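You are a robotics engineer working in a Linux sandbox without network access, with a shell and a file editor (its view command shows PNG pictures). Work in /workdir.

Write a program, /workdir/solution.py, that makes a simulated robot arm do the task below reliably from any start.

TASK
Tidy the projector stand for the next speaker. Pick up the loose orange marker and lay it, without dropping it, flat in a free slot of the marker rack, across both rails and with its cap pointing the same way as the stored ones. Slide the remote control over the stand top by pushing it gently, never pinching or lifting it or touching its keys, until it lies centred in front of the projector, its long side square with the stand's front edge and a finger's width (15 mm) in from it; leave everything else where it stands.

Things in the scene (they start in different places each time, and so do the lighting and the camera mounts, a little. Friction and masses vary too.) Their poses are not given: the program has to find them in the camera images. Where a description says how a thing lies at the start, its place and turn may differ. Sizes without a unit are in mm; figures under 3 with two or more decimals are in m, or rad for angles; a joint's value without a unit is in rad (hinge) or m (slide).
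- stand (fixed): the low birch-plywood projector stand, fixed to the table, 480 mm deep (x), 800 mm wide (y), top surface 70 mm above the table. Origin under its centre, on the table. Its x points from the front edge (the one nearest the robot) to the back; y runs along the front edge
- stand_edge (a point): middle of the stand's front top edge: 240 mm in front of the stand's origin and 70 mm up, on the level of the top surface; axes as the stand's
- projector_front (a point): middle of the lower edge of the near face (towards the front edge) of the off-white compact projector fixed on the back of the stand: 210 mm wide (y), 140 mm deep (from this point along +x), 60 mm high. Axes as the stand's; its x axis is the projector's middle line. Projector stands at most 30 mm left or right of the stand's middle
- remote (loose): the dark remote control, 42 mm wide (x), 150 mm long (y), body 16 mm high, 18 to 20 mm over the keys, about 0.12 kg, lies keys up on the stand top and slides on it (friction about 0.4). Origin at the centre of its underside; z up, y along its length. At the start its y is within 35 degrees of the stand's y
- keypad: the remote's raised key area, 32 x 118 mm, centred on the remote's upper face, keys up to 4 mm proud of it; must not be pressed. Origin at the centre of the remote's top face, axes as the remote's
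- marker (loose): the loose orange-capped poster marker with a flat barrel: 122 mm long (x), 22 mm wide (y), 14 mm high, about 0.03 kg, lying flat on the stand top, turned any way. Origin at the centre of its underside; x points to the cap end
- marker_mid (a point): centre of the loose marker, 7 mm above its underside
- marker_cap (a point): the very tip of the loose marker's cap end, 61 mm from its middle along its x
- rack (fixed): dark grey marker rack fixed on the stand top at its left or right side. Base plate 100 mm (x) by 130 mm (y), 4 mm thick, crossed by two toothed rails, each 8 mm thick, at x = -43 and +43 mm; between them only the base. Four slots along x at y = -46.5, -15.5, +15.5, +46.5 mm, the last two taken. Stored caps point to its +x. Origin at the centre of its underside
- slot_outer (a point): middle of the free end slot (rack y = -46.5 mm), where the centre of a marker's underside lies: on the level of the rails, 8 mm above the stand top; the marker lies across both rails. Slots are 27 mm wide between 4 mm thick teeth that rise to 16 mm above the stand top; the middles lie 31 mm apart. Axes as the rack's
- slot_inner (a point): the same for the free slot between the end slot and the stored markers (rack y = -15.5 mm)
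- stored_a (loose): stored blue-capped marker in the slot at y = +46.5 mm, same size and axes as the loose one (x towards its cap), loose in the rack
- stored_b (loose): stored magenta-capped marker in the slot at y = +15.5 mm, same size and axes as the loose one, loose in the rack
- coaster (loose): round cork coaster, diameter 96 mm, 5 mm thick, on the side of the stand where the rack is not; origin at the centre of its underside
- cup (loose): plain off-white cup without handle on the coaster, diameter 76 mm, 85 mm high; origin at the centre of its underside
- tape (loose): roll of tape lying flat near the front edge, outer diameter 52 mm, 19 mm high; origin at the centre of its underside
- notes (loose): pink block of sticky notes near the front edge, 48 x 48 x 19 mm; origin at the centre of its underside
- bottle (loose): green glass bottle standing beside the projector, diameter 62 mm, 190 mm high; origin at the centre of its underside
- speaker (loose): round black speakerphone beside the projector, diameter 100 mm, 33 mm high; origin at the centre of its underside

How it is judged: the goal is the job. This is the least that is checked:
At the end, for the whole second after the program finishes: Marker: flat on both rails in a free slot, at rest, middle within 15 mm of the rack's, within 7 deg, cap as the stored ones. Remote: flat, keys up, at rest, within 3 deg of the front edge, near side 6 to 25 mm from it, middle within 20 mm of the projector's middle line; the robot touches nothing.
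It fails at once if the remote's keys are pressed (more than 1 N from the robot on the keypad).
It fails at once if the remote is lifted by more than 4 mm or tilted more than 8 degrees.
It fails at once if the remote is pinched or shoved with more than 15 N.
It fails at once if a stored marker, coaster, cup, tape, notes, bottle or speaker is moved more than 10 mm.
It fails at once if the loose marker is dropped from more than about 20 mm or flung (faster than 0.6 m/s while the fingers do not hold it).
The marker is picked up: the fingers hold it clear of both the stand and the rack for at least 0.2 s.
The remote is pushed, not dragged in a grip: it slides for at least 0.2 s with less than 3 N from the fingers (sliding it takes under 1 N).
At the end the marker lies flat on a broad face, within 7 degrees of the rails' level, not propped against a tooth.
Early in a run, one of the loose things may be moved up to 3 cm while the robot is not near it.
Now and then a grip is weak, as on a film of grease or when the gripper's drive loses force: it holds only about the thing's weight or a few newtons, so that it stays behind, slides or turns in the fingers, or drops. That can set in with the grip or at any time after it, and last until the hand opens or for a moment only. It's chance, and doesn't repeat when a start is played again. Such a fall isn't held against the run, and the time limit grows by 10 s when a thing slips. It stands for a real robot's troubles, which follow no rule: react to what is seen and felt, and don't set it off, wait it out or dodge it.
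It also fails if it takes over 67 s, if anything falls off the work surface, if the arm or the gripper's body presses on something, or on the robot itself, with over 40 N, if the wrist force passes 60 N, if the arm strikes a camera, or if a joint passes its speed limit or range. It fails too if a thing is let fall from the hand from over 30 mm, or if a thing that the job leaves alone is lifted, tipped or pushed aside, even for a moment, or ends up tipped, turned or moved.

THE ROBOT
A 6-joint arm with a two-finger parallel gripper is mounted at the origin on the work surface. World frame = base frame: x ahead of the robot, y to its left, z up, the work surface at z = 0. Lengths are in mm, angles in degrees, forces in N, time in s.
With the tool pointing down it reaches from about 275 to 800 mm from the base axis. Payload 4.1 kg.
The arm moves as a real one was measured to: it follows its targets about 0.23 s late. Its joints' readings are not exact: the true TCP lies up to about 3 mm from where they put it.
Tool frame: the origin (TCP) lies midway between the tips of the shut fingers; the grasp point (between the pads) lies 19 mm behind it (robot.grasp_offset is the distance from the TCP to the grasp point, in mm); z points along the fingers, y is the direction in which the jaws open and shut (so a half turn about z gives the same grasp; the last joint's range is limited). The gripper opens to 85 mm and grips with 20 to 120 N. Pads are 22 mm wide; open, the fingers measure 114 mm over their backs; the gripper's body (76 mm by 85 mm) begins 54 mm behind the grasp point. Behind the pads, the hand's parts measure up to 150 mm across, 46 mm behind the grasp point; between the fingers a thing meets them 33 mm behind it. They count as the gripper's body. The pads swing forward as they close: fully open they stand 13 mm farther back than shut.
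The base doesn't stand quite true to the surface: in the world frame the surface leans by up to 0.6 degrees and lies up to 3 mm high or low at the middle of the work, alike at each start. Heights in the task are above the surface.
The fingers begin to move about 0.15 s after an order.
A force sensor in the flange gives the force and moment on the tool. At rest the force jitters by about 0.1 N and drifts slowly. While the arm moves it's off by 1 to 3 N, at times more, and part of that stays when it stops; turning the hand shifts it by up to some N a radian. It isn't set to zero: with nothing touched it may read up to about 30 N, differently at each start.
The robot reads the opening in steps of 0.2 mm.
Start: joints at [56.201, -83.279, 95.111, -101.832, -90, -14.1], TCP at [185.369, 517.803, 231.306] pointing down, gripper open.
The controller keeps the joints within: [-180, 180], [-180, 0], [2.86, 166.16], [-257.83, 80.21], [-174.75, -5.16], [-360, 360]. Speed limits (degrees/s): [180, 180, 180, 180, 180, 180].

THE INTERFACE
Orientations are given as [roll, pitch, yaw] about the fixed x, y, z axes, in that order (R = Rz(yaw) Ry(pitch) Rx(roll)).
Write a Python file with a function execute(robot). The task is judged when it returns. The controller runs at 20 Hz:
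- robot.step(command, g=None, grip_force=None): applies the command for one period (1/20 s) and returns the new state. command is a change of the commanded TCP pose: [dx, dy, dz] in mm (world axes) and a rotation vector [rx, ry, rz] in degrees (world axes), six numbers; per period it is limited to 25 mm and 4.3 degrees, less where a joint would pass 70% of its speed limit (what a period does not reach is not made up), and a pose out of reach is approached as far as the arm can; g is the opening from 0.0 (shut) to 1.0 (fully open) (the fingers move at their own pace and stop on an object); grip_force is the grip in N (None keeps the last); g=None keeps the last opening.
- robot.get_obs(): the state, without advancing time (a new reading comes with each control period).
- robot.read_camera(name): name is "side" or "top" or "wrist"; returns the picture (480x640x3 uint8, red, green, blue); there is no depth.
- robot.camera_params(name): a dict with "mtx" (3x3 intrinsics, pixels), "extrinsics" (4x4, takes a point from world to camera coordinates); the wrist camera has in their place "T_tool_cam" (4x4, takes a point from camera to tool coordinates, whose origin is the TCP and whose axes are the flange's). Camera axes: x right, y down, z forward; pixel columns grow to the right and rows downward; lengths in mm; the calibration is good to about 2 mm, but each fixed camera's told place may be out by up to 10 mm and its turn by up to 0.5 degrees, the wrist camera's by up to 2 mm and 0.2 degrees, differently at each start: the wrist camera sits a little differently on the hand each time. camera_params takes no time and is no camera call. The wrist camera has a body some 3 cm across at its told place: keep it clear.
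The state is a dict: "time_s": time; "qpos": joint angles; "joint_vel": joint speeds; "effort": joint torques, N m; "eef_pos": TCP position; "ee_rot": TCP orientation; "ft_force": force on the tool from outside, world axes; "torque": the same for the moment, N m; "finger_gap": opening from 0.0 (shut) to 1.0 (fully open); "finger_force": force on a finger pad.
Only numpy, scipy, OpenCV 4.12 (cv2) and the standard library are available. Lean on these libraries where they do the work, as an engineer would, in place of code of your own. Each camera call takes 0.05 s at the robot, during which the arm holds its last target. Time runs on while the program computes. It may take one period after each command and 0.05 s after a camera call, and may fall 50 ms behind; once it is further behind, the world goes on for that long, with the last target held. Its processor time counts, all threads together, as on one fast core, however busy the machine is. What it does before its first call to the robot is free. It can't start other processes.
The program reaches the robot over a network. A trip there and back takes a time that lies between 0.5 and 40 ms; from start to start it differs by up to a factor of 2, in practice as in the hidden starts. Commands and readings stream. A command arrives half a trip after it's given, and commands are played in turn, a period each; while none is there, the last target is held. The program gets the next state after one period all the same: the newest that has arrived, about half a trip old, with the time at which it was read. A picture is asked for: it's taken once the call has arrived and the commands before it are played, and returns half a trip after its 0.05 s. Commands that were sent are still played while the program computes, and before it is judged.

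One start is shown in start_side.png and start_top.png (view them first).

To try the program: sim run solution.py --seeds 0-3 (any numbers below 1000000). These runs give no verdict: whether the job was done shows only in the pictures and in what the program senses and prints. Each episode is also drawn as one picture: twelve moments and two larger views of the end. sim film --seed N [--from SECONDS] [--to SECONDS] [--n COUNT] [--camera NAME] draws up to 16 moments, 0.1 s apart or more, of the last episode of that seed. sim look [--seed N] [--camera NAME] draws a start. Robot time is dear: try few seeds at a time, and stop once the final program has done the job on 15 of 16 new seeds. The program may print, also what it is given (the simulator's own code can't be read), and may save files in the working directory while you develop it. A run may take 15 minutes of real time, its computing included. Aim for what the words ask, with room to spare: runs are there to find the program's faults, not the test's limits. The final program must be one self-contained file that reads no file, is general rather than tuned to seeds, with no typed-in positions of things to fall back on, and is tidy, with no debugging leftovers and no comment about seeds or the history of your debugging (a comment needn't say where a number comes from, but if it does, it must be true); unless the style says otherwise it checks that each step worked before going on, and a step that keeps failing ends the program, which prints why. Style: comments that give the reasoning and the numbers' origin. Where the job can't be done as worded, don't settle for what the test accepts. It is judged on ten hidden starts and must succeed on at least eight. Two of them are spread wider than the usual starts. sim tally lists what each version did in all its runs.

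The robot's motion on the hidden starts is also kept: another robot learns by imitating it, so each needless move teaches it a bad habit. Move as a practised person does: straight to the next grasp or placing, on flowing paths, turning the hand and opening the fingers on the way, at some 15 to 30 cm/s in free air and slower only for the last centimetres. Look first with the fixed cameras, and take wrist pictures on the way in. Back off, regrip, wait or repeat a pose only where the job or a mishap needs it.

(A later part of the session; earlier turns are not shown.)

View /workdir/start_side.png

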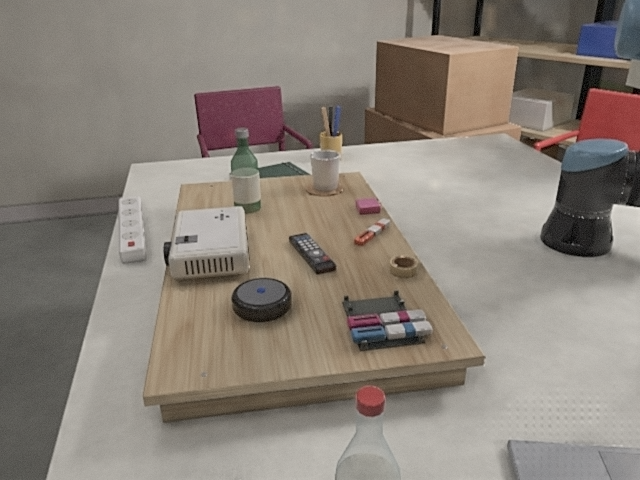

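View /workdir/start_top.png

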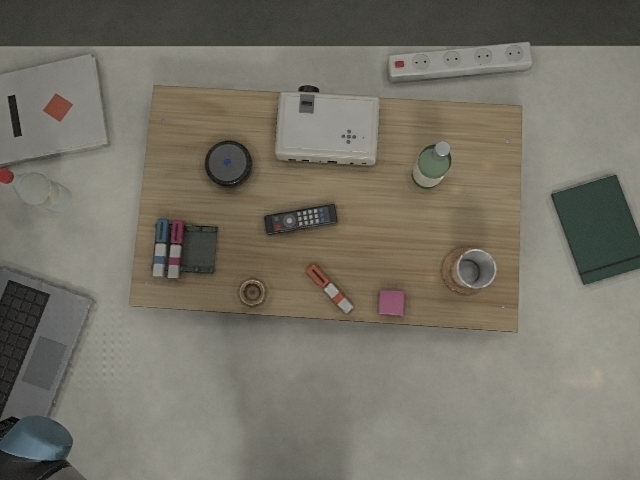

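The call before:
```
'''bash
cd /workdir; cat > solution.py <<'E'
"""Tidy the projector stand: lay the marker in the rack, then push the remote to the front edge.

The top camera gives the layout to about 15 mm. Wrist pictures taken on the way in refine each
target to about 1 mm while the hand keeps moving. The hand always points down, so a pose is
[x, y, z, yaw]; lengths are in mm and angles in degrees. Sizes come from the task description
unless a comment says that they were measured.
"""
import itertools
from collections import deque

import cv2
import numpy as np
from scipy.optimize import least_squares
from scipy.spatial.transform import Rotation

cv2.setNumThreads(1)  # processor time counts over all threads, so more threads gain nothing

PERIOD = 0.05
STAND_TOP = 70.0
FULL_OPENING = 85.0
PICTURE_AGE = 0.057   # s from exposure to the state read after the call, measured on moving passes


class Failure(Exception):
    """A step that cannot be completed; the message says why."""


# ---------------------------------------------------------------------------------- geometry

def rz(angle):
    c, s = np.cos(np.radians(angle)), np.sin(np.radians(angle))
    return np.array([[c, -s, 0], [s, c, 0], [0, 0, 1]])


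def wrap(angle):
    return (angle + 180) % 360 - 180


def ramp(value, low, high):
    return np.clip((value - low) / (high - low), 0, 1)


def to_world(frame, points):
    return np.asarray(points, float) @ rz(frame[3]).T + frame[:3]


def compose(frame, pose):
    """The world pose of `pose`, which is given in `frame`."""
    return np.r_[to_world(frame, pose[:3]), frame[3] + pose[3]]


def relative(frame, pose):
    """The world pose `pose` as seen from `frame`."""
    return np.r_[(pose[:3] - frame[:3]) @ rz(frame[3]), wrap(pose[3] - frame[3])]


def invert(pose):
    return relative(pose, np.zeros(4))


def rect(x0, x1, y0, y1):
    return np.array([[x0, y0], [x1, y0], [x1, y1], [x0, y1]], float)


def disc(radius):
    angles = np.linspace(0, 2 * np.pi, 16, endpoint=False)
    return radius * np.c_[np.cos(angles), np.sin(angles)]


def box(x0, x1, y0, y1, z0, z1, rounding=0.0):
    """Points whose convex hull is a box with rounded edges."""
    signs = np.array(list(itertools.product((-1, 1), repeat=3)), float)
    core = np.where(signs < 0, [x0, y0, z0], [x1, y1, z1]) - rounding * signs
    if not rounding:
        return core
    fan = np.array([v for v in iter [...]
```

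View /workdir/m.png

```text
0 True [483.76  55.81  74.18 222.78] 110 0.49 [483.76  55.81  74.18 222.78] [-0.12  2.88  3.36 -0.18  0.52  0.17] [34.43 44.93 38.39]
1 True [481.9   54.63  61.11 222.69] 106 0.26 [481.95  54.6   60.65 222.73] [-0.02  1.85  1.91   nan -0.13 -0.29] [15.72 37.12 11.66]
2 True [483.66  55.99  63.87 223.03] 91 0.18 [479.62  52.89  48.13 222.82] [ 1.75  0.21   nan   nan  0.04 -0.  ] [11.05 35.06 11.95]
3 True [485.21  54.45  75.8  223.58] 104 0.68 [482.02  55.1   65.01 223.67] [0.02 2.83  nan 0.49 0.97 0.38] [ 9.95 35.99 72.59]
4 True [485.2  54.6  75.6 223.1] 124 0.61 [484.93  54.56  75.42 223.2 ] [0.03 2.81 3.72 0.37 0.83 0.09] [14.56 51.18 12.67]
5 True [482.45  55.37  65.36 222.73] 108 0.24 [480.43  55.67  58.99 222.98] [-0.01  2.16  2.42 -3.21  0.13 -0.15] [10.23 39.75 16.32]
6 True [483.13  54.41  63.23 223.42] 101 0.25 [482.97  54.99  67.08 223.29] [-0.02  2.04  2.43   nan  0.16 -0.3 ] [13.15 57.85 20.94]
7 True [483.59  53.95  62.81 223.09] 108 0.29 [483.28  54.98  67.72 223.29] [-0.05  2.15  2.18   nan  0.24 -0.45] [14.93 41.04 12.35]
8 True [482.78  54.73  62.95 223.47] 103 0.28 [483.05  55.27  67.33 223.32] [-0.04  2.1   2.23   nan  0.2  -0.29] [12.56 39.91 12.81]
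9 True [484.05  55.71  74.2  222.77] 107 0.43 [483.05  55.16  67.04 223.16] [-0.04  2.82  3.37  0.01  0.63  0.21] [14.72 42.35 17.17]
10 True [484.1   55.75  75.19 223.09] 125 0.47 [484.04  55.72  75.06 223.09] [0.   2.8  3.66 0.28 0.73 0.05] [13.51 53.59 67.91]
11 True [485.2   54.46  75.82 223.65] 105 0.78 [484.75  54.58  74.88 223.41] [0.   2.89 3.85 0.55 1.03 0.36] [11.15 34.79 10.72]
12 True [ 568.39 -256.82   71.06    6.43] 103 0.17 [ 568.39 -256.82   71.06    6.43]  [10.67 60.43 87.31]
13 True [ 568.23 -256.7    71.02    6.41] 57 0.16 [ 568.46 -256.74   70.65    6.4 ]  [12.3  84.21 25.83]
14 True [ 568.22 -256.62   70.83    6.4 ] 58 0.13 [ 568.54 -256.66   70.33    6.39]  [11.06 73.3  27.77]
16 True [621.37  73.72  71.37  27.47] 149 0.87 [621.37  73.72  71.37  27.47]  [13.09 41.58 44.39]
17 True [618.9   79.86  65.46  27.5 ] 99 0.24 [621.26  73.74  71.57  27.5 ]  [15.72 39.15 12.72]
0 0.20 [426. -25.  69.  -6.]  mar 0.77 [ 66. -22. -52.] rem 0.87 [196.  16.  23.] rac 0.90 [135. 282. -14.] pro 0.99 [327.  26.   0.] not 1.00 [ 60. 144.   0.] tap 0.67 [  69. -135.    0.]
1 0.18 [422.  17.  41.   6.]  mar 0.78 [  69.   28. -144.] rem 0.85 [206.  31.  22.] rac 0.90 [ 123. -293.    1.] pro 0.99 [327.  -4.   0.] not 0.99 [  66. -138.    0.] tap 0.85 [ 72. 120.   0.]
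2 0.17 [433.  14.  43.  -6.]  mar 0.77 [  70.   -4. -132.] rem 0.86 [204. -37. -32.] rac 0.90 [118. 289. -10.] pro 0.99 [326.  13.  -1.] not 0.99 [ 42. 135.   0.] tap 0.73 [  60. -141.    0.]
3 0.17 [443. -46.  52.  -1.]  mar 0.76 [ 58. -28.  36.] rem 0.88 [211. -45.  -7.] rac 0.90 [116. 290.   1.] pro 0.99 [319.  -1.  -0.] not 0.98 [  66. -141.    0.] tap 0.78 [ 54. 144.   0.]
4 0.17 [426.  59.  33.  -6.]  mar 0.76 [ 66. -36. 120.] rem 0.84 [196.  59.  -8.] rac 0.91 [ 126. -287.   -1.] pro 0.98 [324.  -6.   0.] not 0.98 [  57. -138.    0.] tap 0.74 [ 45. 138.   0.]
5 0.18 [433.  53.  56.  -2.]  mar 0.71 [ 60.  30. -90.] rem 0.86 [204. -33.  30.] rac 0.91 [119. 293.  -7.] pro 0.99 [320.  -8.  -0.] not 0.99 [ 42. 141.   0.] tap 0.93 [108.  99.   0.]
6 0.18 [425.  -4.  59.  -3.]  mar 0.73 [ 57.  20. -81.] rem 0.84 [192. -33.  -6.] rac 0.88 [101. 295.  10.] pro 0.99 [330.  10.  -0.] not 0.99 [ 54. 141.   0.] tap 0.72 [  72. -135.    0.]
7 0.18 [426.  72.  57.  -5.]  mar 0.73 [62. 12. 72.] rem 0.87 [193.   9.  26.] rac 0.90 [ 127. -287.   -7.] pro 0.99 [322.  26.   0.] not 0.99 [ 57. 144.   0.] tap 0.72 [  54. -132.    0.]
8 0.18 [427.  47.  62.   1.]  mar 0.72 [  66.   -4. -180.] rem 0.87 [210. -25. -16.] rac 0.91 [108. 280.  -7.] pro 0.99 [327. -10.  -0.] not 0.99 [ 54. 138.   0.] tap 0.55 [  57. -147.    0.]
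9 0.18 [436.  14.  39.   4.]  mar 0.73 [ 66. -28. 168.] rem 0.85 [199. -36.   7.] rac 0.89 [101. 293. -13.] pro 0.98 [326.  26.   0.] not 0.98 [  63. -141.    0.] tap 0.66 [ 42. 132.   0.]
10 the stand's outline was not found
11 0.29 [425.  -3.  39.  -5.]  mar 0.76 [ 62.  20. -60.] rem 0.87 [198. -54.  34.] rac 0.91 [ 127. -285.   -0.] pro 0.98 [320.  28.   0.] not 0.98 [  66. -135.    0.] tap 0.76 [ 39. 138.   0.]
12 0.28 [430.  45.  55.  -5.]  mar 0.71 [ 70. -16. -96.] rem 0.86 [205.  23.   4.] rac 0.90 [ 127. -286.    1.] pro 0.99 [322. -18.  -0.] not 0.99 [  48. -147.    0.] tap 0.70 [ 57. 123.   0.]
13 the stand's outline was not found
14 0.29 [455. -10.  63.   2.]  mar 0.77 [66. -8. 12.] rem 0.86 [207.  22.  35.] rac 0.90 [ 121. -286.  -13.] pro 0.99 [327.   3.  -0.] not 1.00 [ 42. 141.   0.] tap 0.78 [  69. -132.    0.]
15 0.27 [451.  81.  44.  -7.]  mar 0.72 [64. 28. 51.] rem 0.83 [192.  34.  33.] rac 0.82 [ 121. -285.   10.] pro 0.99 [326. -20.   0.] not 0.97 [  48. -141.    0.] tap 0.65 [ 69. 132.   0.]
16 0.26 [423.   7.  40.  -1.]  mar 0.77 [  71.   10. -142.] rem 0.86 [217.  -8.  34.] rac 0.91 [ 117. -284.    6.] pro 0.99 [328. -22.   0.] not 1.00 [  66. -138.    0.] tap 1.10 [57. 48.  0.]
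17 0.30 [429. -95.  68.  -3.]  mar 0.74 [62. -0. 48.] rem 0.85 [193. -16.   3.] rac 0.85 [ 122. -288.    3.] pro 0.99 [321.  -4.  -1.] not 0.99 [ 66. 141.   0.] tap 0.55 [  54. -132.    0.]
18 0.29 [451.  -6.  48.  -7.]  mar 0.73 [55. 21. 55.] rem 0.87 [195. -30. -33.] rac 0.90 [ 120. -289.    7.] pro 0.99 [329.   7.  -0.] not 0.99 [ 57. 141.   0.] tap 0.66 [  60. -132.    0.]
19 0.20 [426.  75.  46.  -6.]  mar 0.73 [ 58.  16. 108.] rem 0.83 [202. -48.  23.] rac 0.89 [ 117. -285.   -2.] pro 0.98 [316.  12.   0.] not 0.98 [  66. -141.    0.] tap 0.68 [ 63. 135.   0.]
20 0.19 [438.  -6.  53.  -0.]  mar 0.74 [ 58. -20.  12.] rem 0.87 [207. -52. -15.] rac 0.91 [111. 278.  -6.] pro 0.98 [322. -29.  -0.] not 1.00 [ 42. 132.   0.] tap 0.47 [  60. -135.    0.]
21 0.19 [409.  83.  68.  -4.]  mar 0.72 [ 66.  34. -42.] rem 0.83 [212. -31. -33.] rac 0.78 [141. 281.   5.] pro 0.99 [324.  24.   0.] not 0.98 [  57. -141.    0.] tap 0.62 [ 45. 117.   0.]
22 0.18 [425. -84.  74.   2.]  mar 0.75 [ 70.  36. 108.] rem 0.87 [207.   4.  13.] rac 0.89 [ 116. -286.  -14.] pro 0.99 [320.  34.   0.] not 1.00 [ 60. 147.   0.] tap 0.61 [  66. -126.    0.]
23 0.17 [460.  44.  45.  -6.]  mar 0.75 [ 58. -12.  36.] rem 0.85 [209. -15.  -3.] rac 0.89 [ 123. -288.   -5.] pro 0.99 [327.  20.   0.] not 0.99 [ 63. 141.   0.] tap 0.53 [  75. -138.    0.]
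24 0.18 [426. -28.  56.  -2.]  mar 0.78 [  62.  -28. -135.] rem 0.86 [214.  39. -11.] rac 0.91 [138. 281.  -2.] pro 0.99 [322.   4.   0.] not 0.99 [  69. -141.    0.] tap 0.52 [ 60. 150.   0.]
25 0.26 [446. -35.  40.  -1.]  mar 0.75 [56. 38.  9.] rem 0.85 [199. -35. -26.] rac 0.81 [115. 293.  12.] pro 0.99 [320. -15.   0.] not 0.98 [ 54. 138.   0.] tap 0.62 [  72. -147.    0.]
26 0.18 [443.   5.  44.   1.]  mar 0.72 [ 65.   1. -96.] rem 0.85 [208.  23.  17.] rac 0.84 [ 121. -291.   -5.] pro 0.98 [326.   2.  -0.] not 0.98 [  57. -138.    0.] tap 0.72 [ 51. 138.   0.]
27 0.18 [449.  22.  47.  -4.]  mar 0.73 [  58.  -32. -101.] rem 0.85 [212.  55. -22.] rac 0.89 [ 116. -283.   -9.] pro 0.99 [328.  18.  -0.] not 1.00 [  42. -135.    0.] tap 0.71 [ 48. 141.   0.]
28 0.19 [423.  -0.  42.  -6.]  mar 0.76 [ 65.  16. -74.] rem 0.87 [211.  42.  13.] rac 0.90 [ 120. -285.    8.] pro 0.99 [320.  -6.  -1.] not 0.99 [  51. -138.    0.] tap 0.81 [ 90. 156.   0.]
29 0.18 [420. -21.  65.  -2.]  mar 0.73 [54.  8.  0.] rem 0.84 [207.  46. -22.] rac 0.90 [ 114. -288.    3.] pro 0.98 [316. -24.   0.] not 0.99 [  42. -135.    0.] tap 0.97 [ 45. 141.   0.]
30 0.18 [413. -20.  61.   2.]  mar 0.71 [70. -8. 84.] rem 0.83 [217. -26.  21.] rac 0.82 [138. 288.   4.] pro 0.99 [329.  27.  -1.] not 0.99 [  51. -141.    0.] tap 0.49 [ 54. 135.   0.]
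31 0.18 [427.   6.  38.  -2.]  mar 0.75 [61.  2. 80.] rem 0.86 [215.  32.  -9.] rac 0.88 [ 128. -292.   14.] pro 0.98 [324. -32.   0.] not 0.99 [  42. -144.    0.] tap 0.88 [ 57. 144.   0.]
32 0.19 [442.   6.  72.  -1.]  mar 0.77 [ 62.  44. -96.] rem 0.88 [206. -28.  31.] rac 0.89 [125. 293.   1.] pro 0.99 [326.  29.   0.] not 1.00 [ 51. 141.   0.] tap 0.73 [  81. -135.    0.]
33 0.18 [452.  37.  79.  -5.]  mar 0.74 [ 58. -26. 100.] rem 0.87 [206.  27. -29.] rac 0.90 [ 114. -286.  -13.] pro 0.99 [325.  -5.  -1.] not 1.00 [ 63. 144.   0.] tap 0.53 [  60. -132.    0.]
34 0.16 [425.  11.  39.   0.]  mar 0.72 [ 63. -15. -11.] rem 0.81 [195. -57.   0.] rac 0.81 [129. 282.   5.] pro 0.98 [322.  16.  -0.] not 0.97 [ 42. 141.   0.] tap 0.69 [  72. -132.    0.]
35 0.26 [423.   2.  71.   6.]  mar 0.71 [ 58. -24. -12.] rem 0.83 [205.   8. -21.] rac 0.80 [139. 287. -10.] pro 0.98 [322. -26.  -0.] not 0.96 [  51. -141.    0.] tap 0.65 [ 36. 150.   0.]
36 0.19 [431.  26.  66.  -3.]  mar 0.75 [  62.   -4. -120.] rem 0.86 [194. -11. -12.] rac 0.84 [ 116. -291.   -3.] pro 0.99 [325.  -4.   0.] not 0.99 [ 42. 135.   0.] tap 0.56 [  63. -144.    0.]
37 0.17 [428. -26.  61.   3.]  mar 0.75 [ 62. -35. -30.] rem 0.87 [211.  58.  20.] rac 0.91 [112. 284.   5.] pro 0.99 [324.  -0.  -1.] not 0.99 [ 45. 144.   0.] tap 0.71 [  48. -135.    0.]
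38 0.17 [455.   5.  54.   0.]  mar 0.73 [ 53. -20.   7.] rem 0.84 [194.  28. -21.] rac 0.86 [ 119. -288.  -13.] pro 0.98 [328. -26.  -0.] not 0.99 [  48. -144.    0.] tap 0.57 [ 51. 138.   0.]
39 0.17 [434.  64.  42.  -2.]  mar 0.75 [  66.   16. -168.] rem 0.86 [193. -44.  16.] rac 0.89 [109. 283.   4.] pro 0.98 [322.  18.   0.] not 0.99 [ 54. 141.   0.] tap 0.76 [  78. -144.    0.]
40 0.24 [417. -43.  49.  -5.]  mar 0.76 [ 56.   1. -23.] rem 0.82 [196.   9. -23.] rac 0.86 [128. 283. -11.] pro 0.99 [327.  28.  -0.] not 0.99 [ 51. 144.   0.] tap 0.60 [  57. -135.    0.]
41 0.28 [443.  -2.  69.   3.]  mar 0.72 [ 58.  28. -48.] rem 0.77 [212. -43.  -9.] rac 0.73 [ 117. -287.   10.] pro 0.98 [322.  -8.   0.] not 0.97 [  72. -144.    0.] tap 0.91 [ 42. 138.   0.]
42 0.16 [446. -30.  62.  -0.]  mar 0.73 [ 65. -44. 168.] rem 0.83 [201. -30. -25.] rac 0.80 [126. 288.  13.] pro 0.98 [325.  24.   0.] not 0.97 [  54. -144.    0.] tap 0.39 [ 66. 132.   0.]
43 0.17 [440.  -4.  76.   3.]  mar 0.75 [ 58.  -4. -12.] rem 0.86 [203.  45. -29.] rac 0.89 [111. 285.  11.] pro 0.99 [325. -14.  -1.] not 0.98 [  54. -135.    0.] tap 0.86 [ 45. 135.   0.]
44 0.17 [420. -97.  51.   7.]  mar 0.74 [  66.   -4. -180.] rem 0.86 [212.  10. -15.] rac 0.91 [138. 295.  -3.] pro 0.99 [320.  24.  -0.] not 0.99 [  54. -141.    0.] tap 0.63 [ 51. 156.   0.]
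45 0.18 [439. -75.  68.   3.]  mar 0.75 [  63.    2. -117.] rem 0.87 [215.  30.  22.] rac 0.89 [ 118. -286.    9.] pro 0.99 [324.  19.   0.] not 1.00 [  63. -135.    0.] tap 0.70 [ 63. 159.   0.]
46 0.18 [465. -80.  56.   2.]  mar 0.72 [ 62. -28. 106.] rem 0.89 [201.  -4. -18.] rac 0.90 [131. 282.  -0.] pro 0.99 [327. -23.  -0.] not 0.99 [  69. -135.    0.] tap 0.80 [ 54. 147.   0.]
47 0.18 [450.  16.  71.  -4.]  mar 0.77 [ 70.   0. 132.] rem 0.84 [191.  43. -28.] rac 0.89 [ 119. -289.    8.] pro 0.99 [330.  -6.  -1.] not 0.99 [  66. -129.    0.] tap 0.76 [ 66. 147.   0.]
```

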